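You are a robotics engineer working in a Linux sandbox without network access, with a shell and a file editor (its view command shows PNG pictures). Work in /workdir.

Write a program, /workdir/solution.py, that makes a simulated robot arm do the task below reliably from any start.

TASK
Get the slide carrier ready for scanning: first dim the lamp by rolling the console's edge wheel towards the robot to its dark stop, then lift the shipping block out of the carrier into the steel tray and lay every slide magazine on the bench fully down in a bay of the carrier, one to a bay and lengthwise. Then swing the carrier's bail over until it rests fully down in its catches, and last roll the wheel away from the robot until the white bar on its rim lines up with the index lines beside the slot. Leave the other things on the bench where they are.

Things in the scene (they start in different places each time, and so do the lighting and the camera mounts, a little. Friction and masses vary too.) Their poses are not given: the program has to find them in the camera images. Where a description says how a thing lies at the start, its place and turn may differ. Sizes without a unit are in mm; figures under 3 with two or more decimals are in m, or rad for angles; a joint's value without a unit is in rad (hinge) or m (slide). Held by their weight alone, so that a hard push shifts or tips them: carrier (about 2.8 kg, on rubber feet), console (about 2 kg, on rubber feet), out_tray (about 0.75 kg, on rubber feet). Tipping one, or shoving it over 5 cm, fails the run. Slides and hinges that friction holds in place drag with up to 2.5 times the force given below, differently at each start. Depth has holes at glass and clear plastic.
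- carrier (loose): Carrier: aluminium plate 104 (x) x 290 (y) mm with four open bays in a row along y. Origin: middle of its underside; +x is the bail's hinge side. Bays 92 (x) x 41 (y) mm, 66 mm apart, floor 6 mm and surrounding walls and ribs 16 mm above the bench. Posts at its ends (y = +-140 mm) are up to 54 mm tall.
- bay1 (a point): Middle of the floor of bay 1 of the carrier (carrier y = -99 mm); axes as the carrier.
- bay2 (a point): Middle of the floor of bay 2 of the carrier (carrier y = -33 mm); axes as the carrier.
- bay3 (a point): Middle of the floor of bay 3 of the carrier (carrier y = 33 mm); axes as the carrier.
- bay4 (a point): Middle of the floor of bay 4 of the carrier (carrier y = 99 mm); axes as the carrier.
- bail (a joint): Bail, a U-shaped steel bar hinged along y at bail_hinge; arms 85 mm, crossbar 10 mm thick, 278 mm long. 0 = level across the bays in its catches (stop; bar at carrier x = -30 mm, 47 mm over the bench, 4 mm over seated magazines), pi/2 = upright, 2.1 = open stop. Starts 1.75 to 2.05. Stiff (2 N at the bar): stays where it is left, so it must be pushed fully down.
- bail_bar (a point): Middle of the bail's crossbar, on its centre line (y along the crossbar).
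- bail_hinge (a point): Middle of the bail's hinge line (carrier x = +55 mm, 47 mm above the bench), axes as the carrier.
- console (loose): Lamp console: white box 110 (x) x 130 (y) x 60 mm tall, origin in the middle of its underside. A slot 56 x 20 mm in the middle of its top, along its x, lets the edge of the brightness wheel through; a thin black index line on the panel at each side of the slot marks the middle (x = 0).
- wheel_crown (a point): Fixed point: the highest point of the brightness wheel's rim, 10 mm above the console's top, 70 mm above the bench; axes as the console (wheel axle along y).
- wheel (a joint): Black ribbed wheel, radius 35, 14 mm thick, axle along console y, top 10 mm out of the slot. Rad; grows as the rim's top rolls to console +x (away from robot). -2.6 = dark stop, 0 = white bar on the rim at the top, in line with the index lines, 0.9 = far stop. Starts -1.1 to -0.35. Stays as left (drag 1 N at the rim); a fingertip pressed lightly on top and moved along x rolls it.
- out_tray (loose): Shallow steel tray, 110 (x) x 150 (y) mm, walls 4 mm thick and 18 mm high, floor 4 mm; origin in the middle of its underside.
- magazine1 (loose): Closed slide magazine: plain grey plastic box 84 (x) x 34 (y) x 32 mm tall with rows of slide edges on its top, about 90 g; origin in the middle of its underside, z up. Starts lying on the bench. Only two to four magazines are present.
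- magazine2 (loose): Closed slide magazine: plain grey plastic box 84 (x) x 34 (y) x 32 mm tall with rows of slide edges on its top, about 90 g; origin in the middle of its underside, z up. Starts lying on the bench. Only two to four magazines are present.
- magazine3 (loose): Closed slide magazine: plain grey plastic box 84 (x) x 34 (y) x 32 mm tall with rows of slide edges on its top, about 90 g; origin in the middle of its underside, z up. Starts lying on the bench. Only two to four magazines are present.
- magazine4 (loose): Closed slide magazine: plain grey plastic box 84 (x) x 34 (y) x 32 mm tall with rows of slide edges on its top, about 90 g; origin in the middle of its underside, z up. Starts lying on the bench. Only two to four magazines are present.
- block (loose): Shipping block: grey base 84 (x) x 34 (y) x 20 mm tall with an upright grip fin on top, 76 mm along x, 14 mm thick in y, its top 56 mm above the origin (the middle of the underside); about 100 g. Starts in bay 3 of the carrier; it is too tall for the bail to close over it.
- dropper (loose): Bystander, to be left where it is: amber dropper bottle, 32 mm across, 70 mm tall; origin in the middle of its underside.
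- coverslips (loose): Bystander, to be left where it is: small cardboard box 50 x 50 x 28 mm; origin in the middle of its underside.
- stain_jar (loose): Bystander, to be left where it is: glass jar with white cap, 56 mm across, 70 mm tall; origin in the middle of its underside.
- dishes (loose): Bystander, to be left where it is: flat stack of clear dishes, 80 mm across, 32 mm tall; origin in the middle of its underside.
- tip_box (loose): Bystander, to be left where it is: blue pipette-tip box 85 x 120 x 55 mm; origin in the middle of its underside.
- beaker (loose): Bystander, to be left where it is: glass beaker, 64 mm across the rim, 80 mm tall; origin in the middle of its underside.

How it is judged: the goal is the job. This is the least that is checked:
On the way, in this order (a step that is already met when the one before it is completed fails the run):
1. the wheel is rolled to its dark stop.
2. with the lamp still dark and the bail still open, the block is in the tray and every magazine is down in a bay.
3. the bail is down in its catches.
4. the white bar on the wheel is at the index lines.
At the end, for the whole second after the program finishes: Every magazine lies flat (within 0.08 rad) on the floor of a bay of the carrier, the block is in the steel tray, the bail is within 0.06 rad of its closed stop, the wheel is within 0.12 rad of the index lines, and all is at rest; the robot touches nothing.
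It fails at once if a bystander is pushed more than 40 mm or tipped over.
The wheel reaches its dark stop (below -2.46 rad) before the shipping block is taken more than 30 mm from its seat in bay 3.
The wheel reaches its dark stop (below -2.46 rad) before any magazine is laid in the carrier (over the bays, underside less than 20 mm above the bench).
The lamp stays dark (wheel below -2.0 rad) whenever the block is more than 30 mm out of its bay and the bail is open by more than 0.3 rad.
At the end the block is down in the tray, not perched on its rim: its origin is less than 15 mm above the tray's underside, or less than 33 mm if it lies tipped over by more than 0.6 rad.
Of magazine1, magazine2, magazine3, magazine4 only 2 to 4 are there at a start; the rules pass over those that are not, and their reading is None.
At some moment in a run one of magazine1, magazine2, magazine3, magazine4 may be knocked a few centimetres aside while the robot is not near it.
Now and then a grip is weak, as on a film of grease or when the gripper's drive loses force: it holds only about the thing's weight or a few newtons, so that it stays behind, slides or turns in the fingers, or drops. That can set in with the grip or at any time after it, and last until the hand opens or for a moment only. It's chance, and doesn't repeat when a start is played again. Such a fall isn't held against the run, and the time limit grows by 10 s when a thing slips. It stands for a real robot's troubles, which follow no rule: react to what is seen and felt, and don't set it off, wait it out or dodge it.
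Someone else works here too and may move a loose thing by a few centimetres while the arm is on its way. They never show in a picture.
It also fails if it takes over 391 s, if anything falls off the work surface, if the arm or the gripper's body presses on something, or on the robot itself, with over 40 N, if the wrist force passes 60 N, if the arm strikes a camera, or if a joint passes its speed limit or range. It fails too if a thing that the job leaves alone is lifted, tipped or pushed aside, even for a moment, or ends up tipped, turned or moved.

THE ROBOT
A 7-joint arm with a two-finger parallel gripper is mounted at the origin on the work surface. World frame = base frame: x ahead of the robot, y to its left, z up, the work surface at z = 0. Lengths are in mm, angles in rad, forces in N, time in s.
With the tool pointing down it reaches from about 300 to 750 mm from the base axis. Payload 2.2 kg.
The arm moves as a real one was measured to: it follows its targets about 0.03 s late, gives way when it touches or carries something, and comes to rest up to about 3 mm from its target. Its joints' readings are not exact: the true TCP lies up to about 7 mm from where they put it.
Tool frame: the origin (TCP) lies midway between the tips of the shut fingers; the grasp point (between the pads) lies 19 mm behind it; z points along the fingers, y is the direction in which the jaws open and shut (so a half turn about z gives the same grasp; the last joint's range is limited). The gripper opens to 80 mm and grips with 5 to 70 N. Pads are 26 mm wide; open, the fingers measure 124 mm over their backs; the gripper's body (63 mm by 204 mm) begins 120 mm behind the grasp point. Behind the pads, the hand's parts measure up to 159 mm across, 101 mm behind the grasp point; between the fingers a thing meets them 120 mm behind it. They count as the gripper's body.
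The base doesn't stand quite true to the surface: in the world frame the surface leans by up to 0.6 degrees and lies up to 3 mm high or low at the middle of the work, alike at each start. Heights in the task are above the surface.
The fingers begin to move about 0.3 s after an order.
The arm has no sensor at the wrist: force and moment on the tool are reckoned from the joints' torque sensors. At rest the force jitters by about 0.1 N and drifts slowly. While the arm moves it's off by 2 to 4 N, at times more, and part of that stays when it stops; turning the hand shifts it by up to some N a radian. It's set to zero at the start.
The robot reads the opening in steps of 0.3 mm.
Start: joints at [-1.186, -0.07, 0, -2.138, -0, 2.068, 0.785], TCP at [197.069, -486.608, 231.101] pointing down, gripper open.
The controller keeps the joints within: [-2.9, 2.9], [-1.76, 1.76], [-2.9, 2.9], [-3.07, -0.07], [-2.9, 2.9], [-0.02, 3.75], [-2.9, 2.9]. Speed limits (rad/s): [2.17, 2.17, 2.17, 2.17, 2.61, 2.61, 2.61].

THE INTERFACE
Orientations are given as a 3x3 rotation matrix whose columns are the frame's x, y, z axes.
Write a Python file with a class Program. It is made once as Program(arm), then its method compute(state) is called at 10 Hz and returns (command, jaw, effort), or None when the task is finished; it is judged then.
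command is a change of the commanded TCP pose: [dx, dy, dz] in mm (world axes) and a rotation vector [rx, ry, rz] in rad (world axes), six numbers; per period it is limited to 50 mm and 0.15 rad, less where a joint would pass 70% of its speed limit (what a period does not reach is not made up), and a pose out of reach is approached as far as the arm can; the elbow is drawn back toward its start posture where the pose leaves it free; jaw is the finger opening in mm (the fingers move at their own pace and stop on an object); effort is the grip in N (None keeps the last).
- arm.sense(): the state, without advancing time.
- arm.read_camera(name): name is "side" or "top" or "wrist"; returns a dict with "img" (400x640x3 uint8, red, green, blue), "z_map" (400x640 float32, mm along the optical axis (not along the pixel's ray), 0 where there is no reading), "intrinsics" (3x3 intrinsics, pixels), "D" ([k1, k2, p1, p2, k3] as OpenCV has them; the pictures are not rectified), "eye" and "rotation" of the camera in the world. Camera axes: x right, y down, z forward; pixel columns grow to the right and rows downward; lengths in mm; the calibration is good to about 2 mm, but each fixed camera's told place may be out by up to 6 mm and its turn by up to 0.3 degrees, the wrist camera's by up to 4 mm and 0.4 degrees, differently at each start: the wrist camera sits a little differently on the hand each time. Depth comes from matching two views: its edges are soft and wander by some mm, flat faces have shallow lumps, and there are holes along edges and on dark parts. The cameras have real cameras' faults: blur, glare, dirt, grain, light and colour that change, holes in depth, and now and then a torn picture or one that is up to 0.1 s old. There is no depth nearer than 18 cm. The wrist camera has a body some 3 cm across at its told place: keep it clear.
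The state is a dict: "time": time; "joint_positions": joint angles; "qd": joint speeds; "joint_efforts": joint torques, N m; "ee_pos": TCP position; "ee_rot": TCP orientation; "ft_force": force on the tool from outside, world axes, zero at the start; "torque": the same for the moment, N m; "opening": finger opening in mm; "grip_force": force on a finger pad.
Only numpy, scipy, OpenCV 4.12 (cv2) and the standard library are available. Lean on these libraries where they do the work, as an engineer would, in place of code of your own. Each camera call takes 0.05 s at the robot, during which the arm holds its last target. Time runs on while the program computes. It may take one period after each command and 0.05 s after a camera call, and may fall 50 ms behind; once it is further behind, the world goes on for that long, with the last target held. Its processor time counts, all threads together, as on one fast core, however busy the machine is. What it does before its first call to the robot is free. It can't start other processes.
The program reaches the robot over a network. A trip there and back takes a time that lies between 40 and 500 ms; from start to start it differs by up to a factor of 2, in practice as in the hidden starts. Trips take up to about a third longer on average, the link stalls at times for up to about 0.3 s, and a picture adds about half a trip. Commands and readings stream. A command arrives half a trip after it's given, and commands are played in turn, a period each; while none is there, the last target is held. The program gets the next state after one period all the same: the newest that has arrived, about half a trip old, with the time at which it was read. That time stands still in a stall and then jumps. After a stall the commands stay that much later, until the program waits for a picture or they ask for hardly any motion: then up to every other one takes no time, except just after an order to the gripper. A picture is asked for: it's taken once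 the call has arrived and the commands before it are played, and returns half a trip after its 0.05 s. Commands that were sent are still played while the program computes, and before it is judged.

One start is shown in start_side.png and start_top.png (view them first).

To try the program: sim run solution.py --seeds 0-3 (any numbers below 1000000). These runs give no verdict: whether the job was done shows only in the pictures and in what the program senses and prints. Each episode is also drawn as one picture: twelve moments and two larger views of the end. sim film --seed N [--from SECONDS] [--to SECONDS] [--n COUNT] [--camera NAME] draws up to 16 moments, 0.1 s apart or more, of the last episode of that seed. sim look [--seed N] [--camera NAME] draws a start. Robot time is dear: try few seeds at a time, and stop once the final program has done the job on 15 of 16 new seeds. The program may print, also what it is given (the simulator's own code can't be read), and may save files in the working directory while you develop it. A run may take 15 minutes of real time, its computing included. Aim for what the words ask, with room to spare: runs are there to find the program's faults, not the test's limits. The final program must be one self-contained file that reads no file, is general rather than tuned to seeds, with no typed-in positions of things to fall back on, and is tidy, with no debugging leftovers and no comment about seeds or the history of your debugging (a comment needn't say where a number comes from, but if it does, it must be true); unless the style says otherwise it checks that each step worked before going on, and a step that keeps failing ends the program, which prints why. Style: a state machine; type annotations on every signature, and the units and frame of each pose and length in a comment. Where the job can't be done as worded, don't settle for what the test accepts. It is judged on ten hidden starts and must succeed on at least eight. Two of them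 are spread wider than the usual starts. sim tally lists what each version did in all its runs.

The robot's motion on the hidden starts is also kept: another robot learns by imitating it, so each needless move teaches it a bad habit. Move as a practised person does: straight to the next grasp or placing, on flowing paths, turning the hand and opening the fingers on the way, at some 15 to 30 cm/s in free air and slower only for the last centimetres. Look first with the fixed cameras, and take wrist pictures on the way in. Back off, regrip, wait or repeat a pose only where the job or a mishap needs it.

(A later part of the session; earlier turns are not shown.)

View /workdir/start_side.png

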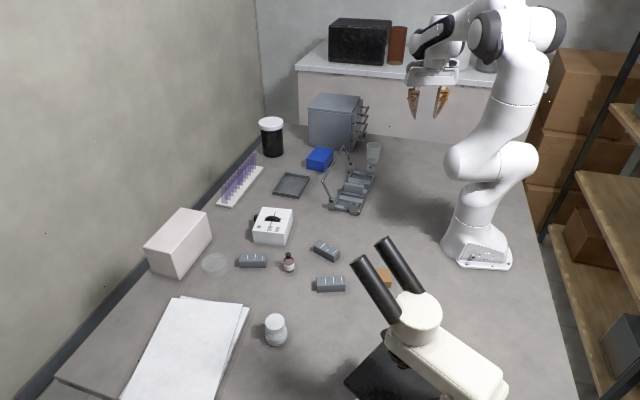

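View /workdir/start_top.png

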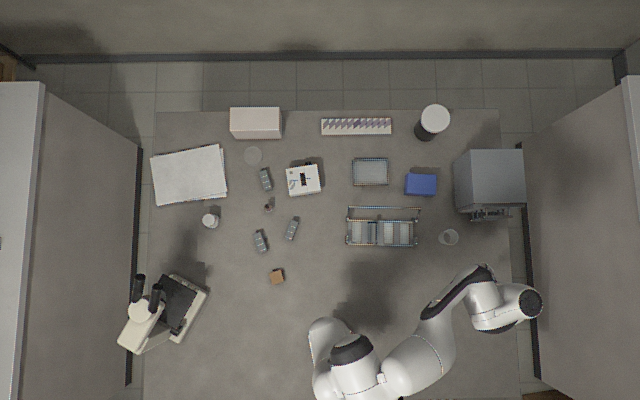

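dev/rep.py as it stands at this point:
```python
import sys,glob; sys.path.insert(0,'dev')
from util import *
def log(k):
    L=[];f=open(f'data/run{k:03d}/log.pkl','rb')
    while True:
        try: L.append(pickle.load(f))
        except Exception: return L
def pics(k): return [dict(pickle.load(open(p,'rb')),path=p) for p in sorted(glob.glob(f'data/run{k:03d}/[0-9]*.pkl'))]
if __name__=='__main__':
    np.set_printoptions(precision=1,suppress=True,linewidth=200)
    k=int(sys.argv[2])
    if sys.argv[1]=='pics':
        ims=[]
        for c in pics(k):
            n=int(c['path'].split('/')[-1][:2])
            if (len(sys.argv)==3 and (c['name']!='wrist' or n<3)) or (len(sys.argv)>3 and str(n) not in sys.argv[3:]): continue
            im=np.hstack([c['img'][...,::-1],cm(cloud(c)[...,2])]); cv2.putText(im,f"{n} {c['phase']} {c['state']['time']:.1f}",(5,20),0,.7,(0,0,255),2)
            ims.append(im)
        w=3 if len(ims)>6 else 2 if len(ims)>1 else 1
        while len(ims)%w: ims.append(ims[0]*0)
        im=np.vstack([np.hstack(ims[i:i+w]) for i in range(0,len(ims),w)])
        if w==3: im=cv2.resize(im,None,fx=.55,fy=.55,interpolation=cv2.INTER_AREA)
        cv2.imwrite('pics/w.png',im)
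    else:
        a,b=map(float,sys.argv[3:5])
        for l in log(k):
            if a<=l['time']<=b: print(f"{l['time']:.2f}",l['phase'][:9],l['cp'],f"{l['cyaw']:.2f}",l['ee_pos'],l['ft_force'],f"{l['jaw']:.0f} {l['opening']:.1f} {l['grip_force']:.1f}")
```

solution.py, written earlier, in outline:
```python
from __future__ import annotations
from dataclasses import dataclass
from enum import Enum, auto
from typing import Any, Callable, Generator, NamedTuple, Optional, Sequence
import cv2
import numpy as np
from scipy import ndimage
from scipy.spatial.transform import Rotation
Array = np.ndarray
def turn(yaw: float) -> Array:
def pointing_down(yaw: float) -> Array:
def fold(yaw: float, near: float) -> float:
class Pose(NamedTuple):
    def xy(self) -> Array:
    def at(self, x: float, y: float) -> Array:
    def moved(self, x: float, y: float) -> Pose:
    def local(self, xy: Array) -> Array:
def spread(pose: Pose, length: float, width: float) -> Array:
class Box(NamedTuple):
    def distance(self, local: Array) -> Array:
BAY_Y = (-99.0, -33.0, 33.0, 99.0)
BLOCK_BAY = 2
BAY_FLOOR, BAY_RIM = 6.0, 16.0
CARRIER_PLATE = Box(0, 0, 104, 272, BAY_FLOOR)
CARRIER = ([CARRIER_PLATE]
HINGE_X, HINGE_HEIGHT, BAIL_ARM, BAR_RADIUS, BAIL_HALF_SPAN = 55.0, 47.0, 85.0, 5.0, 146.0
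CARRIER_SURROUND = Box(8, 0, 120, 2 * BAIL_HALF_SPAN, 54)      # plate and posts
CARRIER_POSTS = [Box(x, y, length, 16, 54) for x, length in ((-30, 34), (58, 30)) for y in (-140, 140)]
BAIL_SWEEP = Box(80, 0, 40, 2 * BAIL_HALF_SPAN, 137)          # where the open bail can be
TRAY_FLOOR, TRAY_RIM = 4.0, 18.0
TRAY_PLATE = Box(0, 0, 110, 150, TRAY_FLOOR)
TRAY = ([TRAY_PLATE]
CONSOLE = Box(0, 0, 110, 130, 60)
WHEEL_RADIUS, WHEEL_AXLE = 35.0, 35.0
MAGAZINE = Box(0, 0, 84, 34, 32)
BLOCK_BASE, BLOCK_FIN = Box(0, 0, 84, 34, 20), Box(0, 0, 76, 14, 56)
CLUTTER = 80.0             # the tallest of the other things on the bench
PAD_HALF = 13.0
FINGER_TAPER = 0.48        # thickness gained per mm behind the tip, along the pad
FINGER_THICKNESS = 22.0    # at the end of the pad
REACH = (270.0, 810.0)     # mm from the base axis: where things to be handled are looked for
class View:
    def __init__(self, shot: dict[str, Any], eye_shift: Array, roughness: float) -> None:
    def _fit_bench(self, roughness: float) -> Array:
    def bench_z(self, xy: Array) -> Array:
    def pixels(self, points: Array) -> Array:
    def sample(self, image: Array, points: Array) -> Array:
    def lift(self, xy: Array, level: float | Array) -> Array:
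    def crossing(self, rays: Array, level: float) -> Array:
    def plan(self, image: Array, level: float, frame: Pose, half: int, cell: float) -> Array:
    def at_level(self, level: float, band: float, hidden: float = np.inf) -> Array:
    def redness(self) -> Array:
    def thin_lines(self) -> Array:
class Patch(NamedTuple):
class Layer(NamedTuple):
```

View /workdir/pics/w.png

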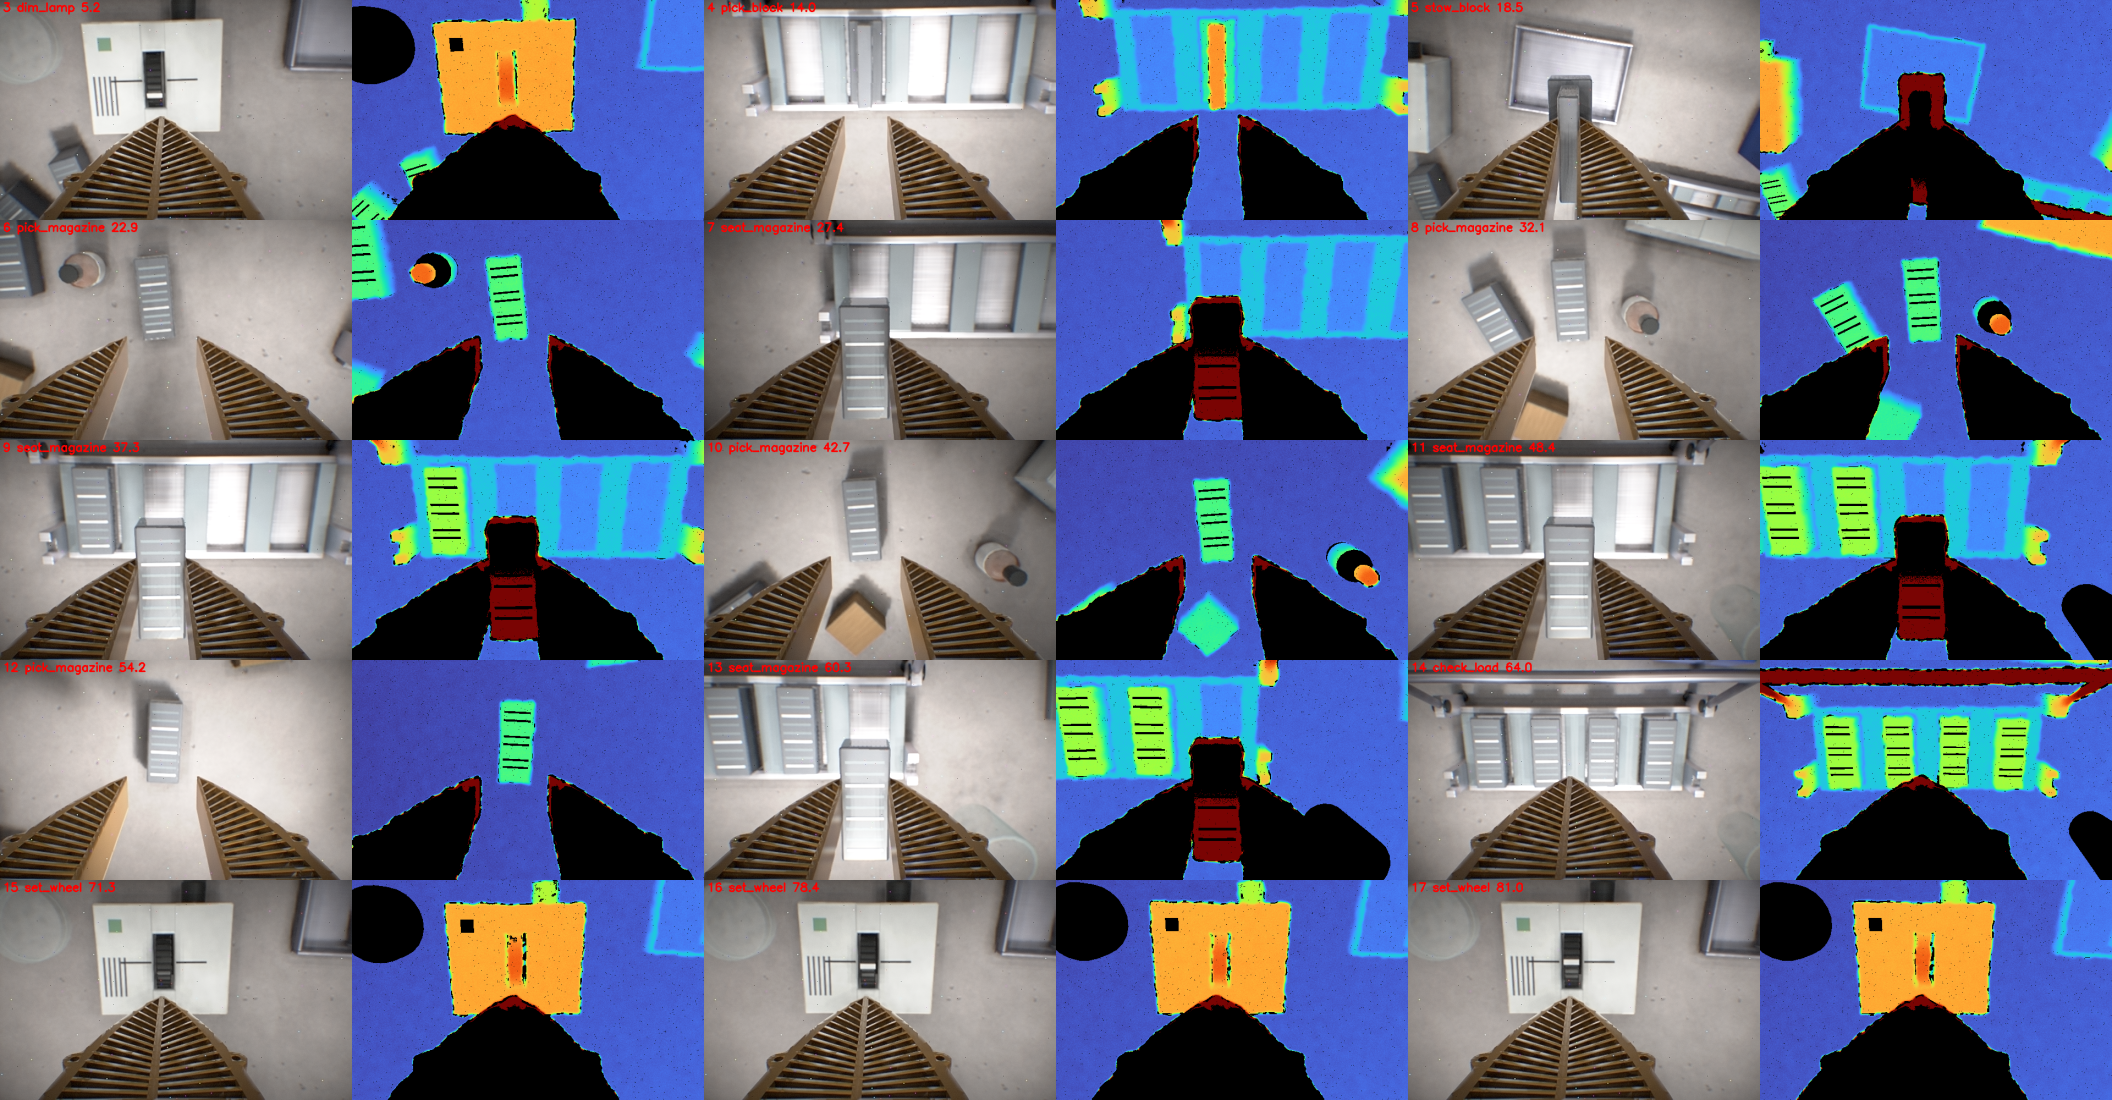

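```bash
cd /workdir; cat > dev/t3.py <<'EOF'
import sys; sys.path.insert(0,'dev'); sys.path.insert(0,'.')
from rep import *
from solution import *
np.set_printoptions(precision=2,suppress=True,linewidth=200,legacy='1.25')
for c in pics(int(sys.argv[1])):
    if c['name']!='wrist': continue
    V=View(c,np.zeros(3),2); s=c['state']; h=V.height
    z=c['z_map'][215:290,230:360]
    print(c['path'][-13:-10],c['phase'],s['time'],s['ee_pos'],'bench',V.bench_z(s['ee_pos'][:2]+[25,0]).round(2),V.plane[:2]*1000,'con',np.median(h[np.abs(h-60)<4]).round(2) if 'wheel' in c['phase'] or 'dim' in c['phase'] else '', 'mag',np.median(h[np.abs(h-35)<8]).round(2), c['me'])
EOF
python3 dev/t3.py 0;  python3 dev/rep.py log 0 5 9;python3 dev/rep.py log 0 71.5 77.5
```

```text
/02 survey 0.9417 [ 196.79 -485.92  230.59] bench 3.08 [-4.98  0.14] con  mag 33.98 [0. 0. 0.]
/03 dim_lamp 5.225 [626.74 154.   129.16] bench -0.18 [-4.99 -5.16] con 60.04 mag 31.97 [-0.38 -0.5   0.  ]
/04 pick_block 13.9583 [ 488.27 -207.45  110.69] bench 0.88 [-6.62 -3.67] con  mag 34.67 [-0.38 -0.5   0.59]
/05 stow_block 18.4583 [695.94 -69.52 178.34] bench 0.9 [-5.94 -4.46] con  mag 32.13 [-0.38 -0.5   0.59]
/06 pick_magazine 22.9083 [486.8  100.11 107.09] bench -0.53 [-6.13 -6.64] con  mag 31.62 [-0.38 -0.5   0.59]
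/07 seat_magazine 27.3583 [ 500.5  -139.76  105.59] bench 0.51 [-6.72 -4.27] con  mag 36.41 [-0.38 -0.5   0.59]
/08 pick_magazine 32.1083 [492.77 252.46 106.29] bench -1.09 [-5.48 -7.  ] con  mag 31.49 [-0.38 -0.5   0.59]
/09 seat_magazine 37.2667 [ 495.16 -205.77  105.33] bench 0.84 [-6.68 -3.67] con  mag 37.81 [-0.38 -0.5   0.59]
/10 pick_magazine 42.725 [454.6  306.87 106.5 ] bench -1.28 [-5.18 -8.42] con  mag 31.24 [-0.38 -0.5   0.59]
/11 seat_magazine 48.375 [ 489.29 -271.19  104.98] bench 1.08 [-7.11 -2.6 ] con  mag 37.84 [-0.38 -0.5   0.59]
/12 pick_magazine 54.2333 [272.4  377.85 107.1 ] bench -1.67 [-3.22 -7.54] con  mag 31.73 [-0.38 -0.5   0.59]
/13 seat_magazine 60.275 [ 483.15 -335.82  103.79] bench 1.26 [-6.85 -2.  ] con  mag 37.89 [-0.38 -0.5   0.59]
/14 check_load 64.025 [ 524.99 -240.18  153.59] bench 1.31 [-6.74 -3.54] con  mag 37.8 [-0.38 -0.5   0.59]
/15 set_wheel 71.2667 [628.93 162.13 130.08] bench -0.41 [-5.25 -5.47] con 60.08 mag 39.45 [-0.38 -0.5   0.59]
/16 set_wheel 78.3833 [628.46 162.34 130.43] bench -0.52 [-5.32 -5.4 ] con 60.05 mag 39.45 [-0.38 -0.5   0.59]
/17 set_wheel 81.0417 [628.07 161.78 129.76] bench -0.56 [-5.59 -5.56] con 60.06 mag 39.44 [-0.38 -0.5   0.59]
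5.33 dim_lamp [632.3 155.  124.6] 0.00 [626.7 154.3 129.3] [ 6.3 -0.6  0.8] 0 0.6 0.0
5.42 dim_lamp [641.4 156.5 117.2] 0.00 [626.7 154.2 129.3] [ 6.4 -0.2  0.7] 0 0.6 0.0
5.53 dim_lamp [653.3 158.6 107.6] 0.00 [626.8 153.8 129.2] [ 6.1 -1.4  0.7] 0 0.6 0.0
5.61 dim_lamp [665.8 160.8  97.5] 0.01 [628.5 153.8 128.4] [ 4.7 -0.3  0.2] 0 0.6 0.0
5.72 dim_lamp [676.5 162.6  88.6] 0.01 [635.1 155.6 122.9] [4.9 0.1 1.4] 0 0.6 0.0
5.82 dim_lamp [682.  163.7  81.8] 0.01 [645.7 158.4 112.7] [ 5.2 -1.7  1.2] 0 0.6 0.0
5.92 dim_lamp [682.5 164.1  76.2] 0.01 [659.1 160.5 101.1] [ 5.9 -0.9  0. ] 0 0.6 0.0
6.03 dim_lamp [681.  164.1  71.2] 0.02 [672.4 162.7  90. ] [ 7.   0.  -1.1] 0 0.6 0.0
6.12 dim_lamp [679.  164.   66.3] 0.02 [680.2 164.2  82.5] [ 5.6 -1.3 -0.6] 0 0.6 0.0
6.22 dim_lamp [676.6 164.   62.7] 0.02 [682.1 164.   77.3] [ 7.1 -0.8  1.5] 0 0.6 0.0
6.33 dim_lamp [672.7 163.9  62.4] 0.02 [680.9 164.1  73.8] [ 6.1 -3.6  2.3] 0 0.6 0.0
6.41 dim_lamp [667.6 163.8  63.4] 0.02 [679.7 164.3  70.2] [ 6.9 -1.7  1.1] 0 0.6 0.0
6.53 dim_lamp [662.4 163.7  63.7] 0.02 [678.5 164.3  65.1] [ 7.8 -0.4  6.2] 0 0.6 2.5
6.62 dim_lamp [657.1 163.6  63.8] 0.02 [677.6 164.3  65.3] [10.4 -2.6  5. ] 0 0.6 2.5
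6.72 dim_lamp [651.9 163.5  63.8] 0.02 [674.1 164.2  66.8] [11.9 -1.3  4.3] 0 0.6 2.8
6.83 dim_lamp [646.6 163.4  63.7] 0.02 [667.5 164.1  68.7] [10.   0.2  7.7] 0 0.6 3.0
6.92 dim_lamp [641.3 163.3  63.5] 0.02 [661.4 163.9  69.3] [ 8.1 -1.9  7.8] 0 0.6 3.7
7.02 dim_lamp [636.2 163.2  62.7] 0.02 [656.7 163.8  69.5] [ 7.4 -0.3  8.6] 0 0.6 4.0
7.12 dim_lamp [632.3 163.1  61.5] 0.02 [650.9 163.7  69.5] [ 9.2 -0.8  7.9] 0 0.6 4.0
7.22 dim_lamp [630.9 163.1  61. ] 0.02 [646.1 163.6  69.3] [ 9.  -1.5  8.2] 0 0.6 3.9
7.33 dim_lamp [630.9 163.1  61. ] 0.02 [639.9 163.5  68.5] [8.1 0.1 8.1] 0 0.6 3.9
7.42 dim_lamp [630.9 163.1  61. ] 0.02 [634.3 163.3  67. ] [ 4.9 -1.1  7.1] 0 0.6 3.7
7.53 dim_lamp [630.9 163.1  61. ] 0.02 [630.7 163.3  65.4] [ 3.9 -0.9  5.8] 0 0.6 3.6
7.62 dim_lamp [630.9 163.1  61. ] 0.02 [630.1 163.2  65. ] [ 4.3 -0.7  5.9] 0 0.6 3.7
7.72 dim_lamp [630.9 163.1  61. ] 0.02 [630.2 163.2  65.1] [ 4.1 -0.7  5.3] 0 0.6 3.6
7.83 dim_lamp [630.9 163.1  61. ] 0.02 [630.1 163.2  65.1] [ 4.8 -0.8  5.1] 0 0.6 3.6
7.92 dim_lamp [630.9 163.1  61. ] 0.02 [630.1 163.2  65.1] [ 4.8 -0.5  5.1] 0 0.6 3.6
8.03 dim_lamp [630.9 163.1  61. ] 0.02 [630.1 163.2  65.1] [ 4.9 -0.3  5.1] 0 0.6 3.6
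8.11 dim_lamp [630.9 163.1  61. ] 0.02 [630.1 163.2  65.1] [ 4.8 -0.2  5. ] 0 0.6 3.6
8.22 dim_lamp [630.9 163.1  61. ] 0.02 [630.1 163.2  65.1] [5. 0. 5.] 0 0.6 3.6
8.32 dim_lamp [630.9 163.1  61. ] 0.02 [630.1 163.2  65.1] [4.9 0.  5.1] 0 0.6 3.6
8.43 dim_lamp [630.9 163.1  61. ] 0.02 [630.1 163.2  65.1] [5.  0.1 5. ] 0 0.6 3.6
8.51 dim_lamp [630.9 163.1  61. ] 0.02 [630.1 163.2  65.1] [5.2 0.1 4.9] 0 0.6 3.6
8.62 dim_lamp [630.9 163.1  61. ] 0.02 [630.1 163.2  65.1] [ 5.2 -0.1  5. ] 0 0.6 3.6
8.72 dim_lamp [630.9 163.1  61. ] 0.02 [630.1 163.2  65.1] [ 5.1 -0.2  4.9] 0 0.6 3.6
8.81 dim_lamp [630.9 163.1  62.5] 0.02 [630.1 163.2  65.1] [ 5.  -0.3  4.9] 0 0.6 3.6
8.92 dim_lamp [631.  163.1  68.5] 0.02 [630.1 163.2  65.1] [ 5.1 -0.2  5. ] 0 0.6 3.6
71.58 set_wheel [626.5 162.3  95.8] 0.02 [628.8 162.2 129.8] [ 5.2 -3.3  0.5] 0 0.6 0.0
71.67 set_wheel [626.2 162.3  84.5] 0.03 [627.7 161.8 126.3] [ 8.  -1.3  1.7] 0 0.6 0.0
71.78 set_wheel [627.  162.3  77.8] 0.03 [626.8 162.  115.8] [ 5.6 -1.2  2.6] 0 0.6 0.0
71.88 set_wheel [628.4 162.3  72.6] 0.03 [625.6 162.3  99.4] [ 6.6 -0.5 -0.9] 0 0.6 0.0
71.97 set_wheel [630.1 162.4  67.6] 0.03 [625.2 162.3  85.6] [ 6.6 -1.7 -0.1] 0 0.6 0.0
72.07 set_wheel [632.1 162.4  63.3] 0.03 [626.1 162.1  77.7] [5.7 0.2 0.1] 0 0.6 0.0
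72.17 set_wheel [635.7 162.6  62.1] 0.03 [626.7 161.8  74.5] [4.9 0.4 1.5] 0 0.6 0.0
72.27 set_wheel [641.  162.7  62.9] 0.03 [627.8 161.9  70.3] [ 7.1 -1.6  1.3] 0 0.6 0.0
72.37 set_wheel [646.3 162.9  63. ] 0.03 [629.7 162.   65. ] [ 3.7 -1.4  4.5] 0 0.6 2.3
72.47 set_wheel [651.7 163.1  63. ] 0.03 [631.8 157.   63.5] [ 3.7 -6.4  4. ] 0 0.6 3.7
72.57 set_wheel [657.  163.2  63. ] 0.03 [637.8 155.9  65.3] [ 4.8 -7.4  6.2] 0 0.6 4.4
72.67 set_wheel [662.3 163.4  63. ] 0.03 [642.9 155.9  66.3] [ 4.3 -8.8  7.4] 0 0.6 4.4
72.77 set_wheel [667.6 163.6  62.5] 0.03 [648.6 155.8  66.6] [ 3.5 -8.5  6.7] 0 0.6 4.6
72.88 set_wheel [671.7 163.7  61.7] 0.03 [654.4 155.7  66.4] [ 3.1 -8.8  4.6] 0 0.6 4.6
72.97 set_wheel [673.1 163.7  61.2] 0.03 [659.3 155.8  66. ] [ 4.  -8.3  5.5] 0 0.6 4.6
73.08 set_wheel [673.1 163.7  61.2] 0.03 [665.2 156.1  65.5] [ 6.  -8.4  5.9] 0 0.6 4.5
73.17 set_wheel [673.1 163.7  61.2] 0.03 [670.2 156.4  64.5] [ 6.7 -8.9  4.5] 0 0.6 4.4
73.28 set_wheel [673.1 163.7  61.2] 0.03 [673.6 156.7  63.5] [ 7.  -6.4  3.2] 0 0.6 4.3
73.37 set_wheel [673.1 163.7  61.2] 0.03 [674.3 156.8  63.3] [ 5.6 -7.   4.4] 0 0.6 4.3
73.47 set_wheel [673.1 163.7  61.2] 0.03 [674.2 156.8  63.3] [ 6.  -6.8  4.4] 0 0.6 4.4
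73.57 set_wheel [673.1 163.7  61.2] 0.03 [674.3 156.8  63.3] [ 6.  -6.9  4.3] 0 0.6 4.4
73.66 set_wheel [673.1 163.7  61.2] 0.03 [674.3 156.8  63.2] [ 6.1 -7.   4.6] 0 0.6 4.4
73.78 set_wheel [673.1 163.7  61.2] 0.03 [674.3 156.8  63.2] [ 5.8 -7.   4.8] 0 0.6 4.4
73.88 set_wheel [673.1 163.7  61.2] 0.03 [674.3 156.8  63.2] [ 5.8 -7.2  4.9] 0 0.6 4.4
73.97 set_wheel [673.1 163.7  61.2] 0.03 [674.3 156.8  63.2] [ 5.7 -7.2  4.9] 0 0.6 4.4
74.08 set_wheel [673.1 163.7  61.2] 0.03 [674.3 156.8  63.2] [ 5.8 -7.   5. ] 0 0.6 4.4
74.17 set_wheel [673.1 163.7  61.2] 0.03 [674.3 156.8  63.2] [ 5.6 -7.   4.9] 0 0.6 4.4
74.27 set_wheel [673.1 163.7  61.2] 0.03 [674.3 156.8  63.2] [ 5.5 -6.8  5. ] 0 0.6 4.4
74.37 set_wheel [673.1 163.7  61.2] 0.03 [674.3 156.8  63.2] [ 5.5 -6.9  5. ] 0 0.6 4.4
74.47 set_wheel [673.1 163.7  61.2] 0.03 [674.3 156.8  63.2] [ 5.6 -7.1  5. ] 0 0.6 4.4
74.58 set_wheel [673.1 163.7  62.8] 0.03 [674.3 156.8  63.2] [ 5.7 -7.   4.9] 0 0.6 4.4
74.67 set_wheel [673.  163.7  68.9] 0.03 [674.3 156.8  63.2] [ 5.8 -6.9  5.1] 0 0.6 4.4
74.78 set_wheel [670.4 163.7  76.9] 0.03 [674.3 156.8  63.2] [ 5.8 -7.   5.1] 0 0.6 4.4
74.80 set_wheel [661.7 163.4  80.6] 0.03 [674.4 156.8  63.2] [ 5.7 -7.1  4.9] 0 0.6 4.4
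74.80 set_wheel [647.8 162.9  81. ] 0.03 [674.4 156.8  63.2] [ 5.7 -7.1  4.9] 0 0.6 4.4
75.08 set_wheel [635.  162.5  80.6] 0.03 [673.4 159.1  67.8] [ 7.  -4.3  0.7] 0 0.6 1.5
75.17 set_wheel [628.8 162.3  77.8] 0.03 [673.7 162.8  69.7] [ 7.1 -2.9 -1.5] 0 0.6 0.2
75.28 set_wheel [628.4 162.3  72.8] 0.03 [672.  164.7  75.1] [ 9.6 -1.5  0.2] 0 0.6 0.0
75.37 set_wheel [630.  162.4  67.7] 0.03 [664.1 163.6  81.4] [ 7.1 -1.8  1.5] 0 0.6 0.0
75.47 set_wheel [632.  162.4  63.3] 0.03 [647.5 162.4  83.3] [ 6.7 -0.9 -0.7] 0 0.6 0.0
75.57 set_wheel [635.6 162.6  62.1] 0.03 [634.9 162.7  81.2] [ 4.9 -1.4  1.1] 0 0.6 0.0
75.62 set_wheel [640.9 162.7  62.9] 0.03 [630.2 162.9  79.9] [ 5.5 -0.5  0.5] 0 0.6 0.0
75.78 set_wheel [646.2 162.9  63. ] 0.03 [627.1 162.1  73.7] [ 6.9 -0.4  0.3] 0 0.6 0.0
75.87 set_wheel [651.6 163.1  63. ] 0.03 [628.4 161.7  68. ] [ 6.2 -0.5  0.4] 0 0.6 0.2
75.97 set_wheel [656.9 163.2  63. ] 0.03 [630.3 161.6  63.9] [ 2.8 -5.8  6.5] 0 0.6 6.8
76.07 set_wheel [662.3 163.4  63. ] 0.03 [633.4 155.4  63.9] [ 1.5 -7.   3.7] 0 0.6 3.0
76.17 set_wheel [667.6 163.6  62.5] 0.03 [639.9 156.3  66. ] [ 3.4 -9.   5.4] 0 0.6 4.7
76.27 set_wheel [671.7 163.7  61.7] 0.03 [645.1 156.1  66.6] [ 3.5 -8.8  7.6] 0 0.6 4.8
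76.37 set_wheel [673.1 163.7  61.2] 0.03 [650.7 156.   66.8] [ 2.8 -9.1  7.4] 0 0.6 4.9
76.47 set_wheel [673.1 163.7  61.2] 0.03 [656.  156.   66.6] [ 3.5 -7.7  7.8] 0 0.6 4.9
76.57 set_wheel [673.1 163.7  61.2] 0.03 [661.5 156.1  66.2] [ 3.9 -7.8  7. ] 0 0.6 4.8
76.67 set_wheel [673.1 163.7  61.2] 0.03 [667.  156.5  65.5] [ 5.7 -9.1  7.6] 0 0.6 4.6
76.77 set_wheel [673.1 163.7  61.2] 0.03 [671.9 156.8  64.5] [ 4.3 -6.8  5.4] 0 0.6 4.4
76.87 set_wheel [673.1 163.7  61.2] 0.03 [674.5 157.1  63.6] [ 6.7 -5.8  4.8] 0 0.6 4.3
76.97 set_wheel [673.1 163.7  62.7] 0.03 [674.6 157.1  63.6] [ 5.5 -6.4  4.2] 0 0.6 4.2
77.07 set_wheel [673.1 163.7  68.3] 0.03 [674.6 157.1  63.6] [ 5.2 -6.3  4. ] 0 0.6 4.2
77.17 set_wheel [672.2 163.7  79.6] 0.03 [674.6 157.1  63.6] [ 5.  -6.5  4.1] 0 0.6 4.2
77.27 set_wheel [667.7 163.6  95.2] 0.03 [674.6 157.1  63.6] [ 4.9 -6.7  4.1] 0 0.6 4.2
77.37 set_wheel [657.4 163.2 110.5] 0.03 [674.7 157.2  64.1] [ 4.6 -7.2  2.3] 0 0.6 3.8
77.47 set_wheel [644.8 162.8 120.9] 0.03 [674.4 157.9  67.3] [ 6.1 -4.5 -3.8] 0 0.6 1.6
```

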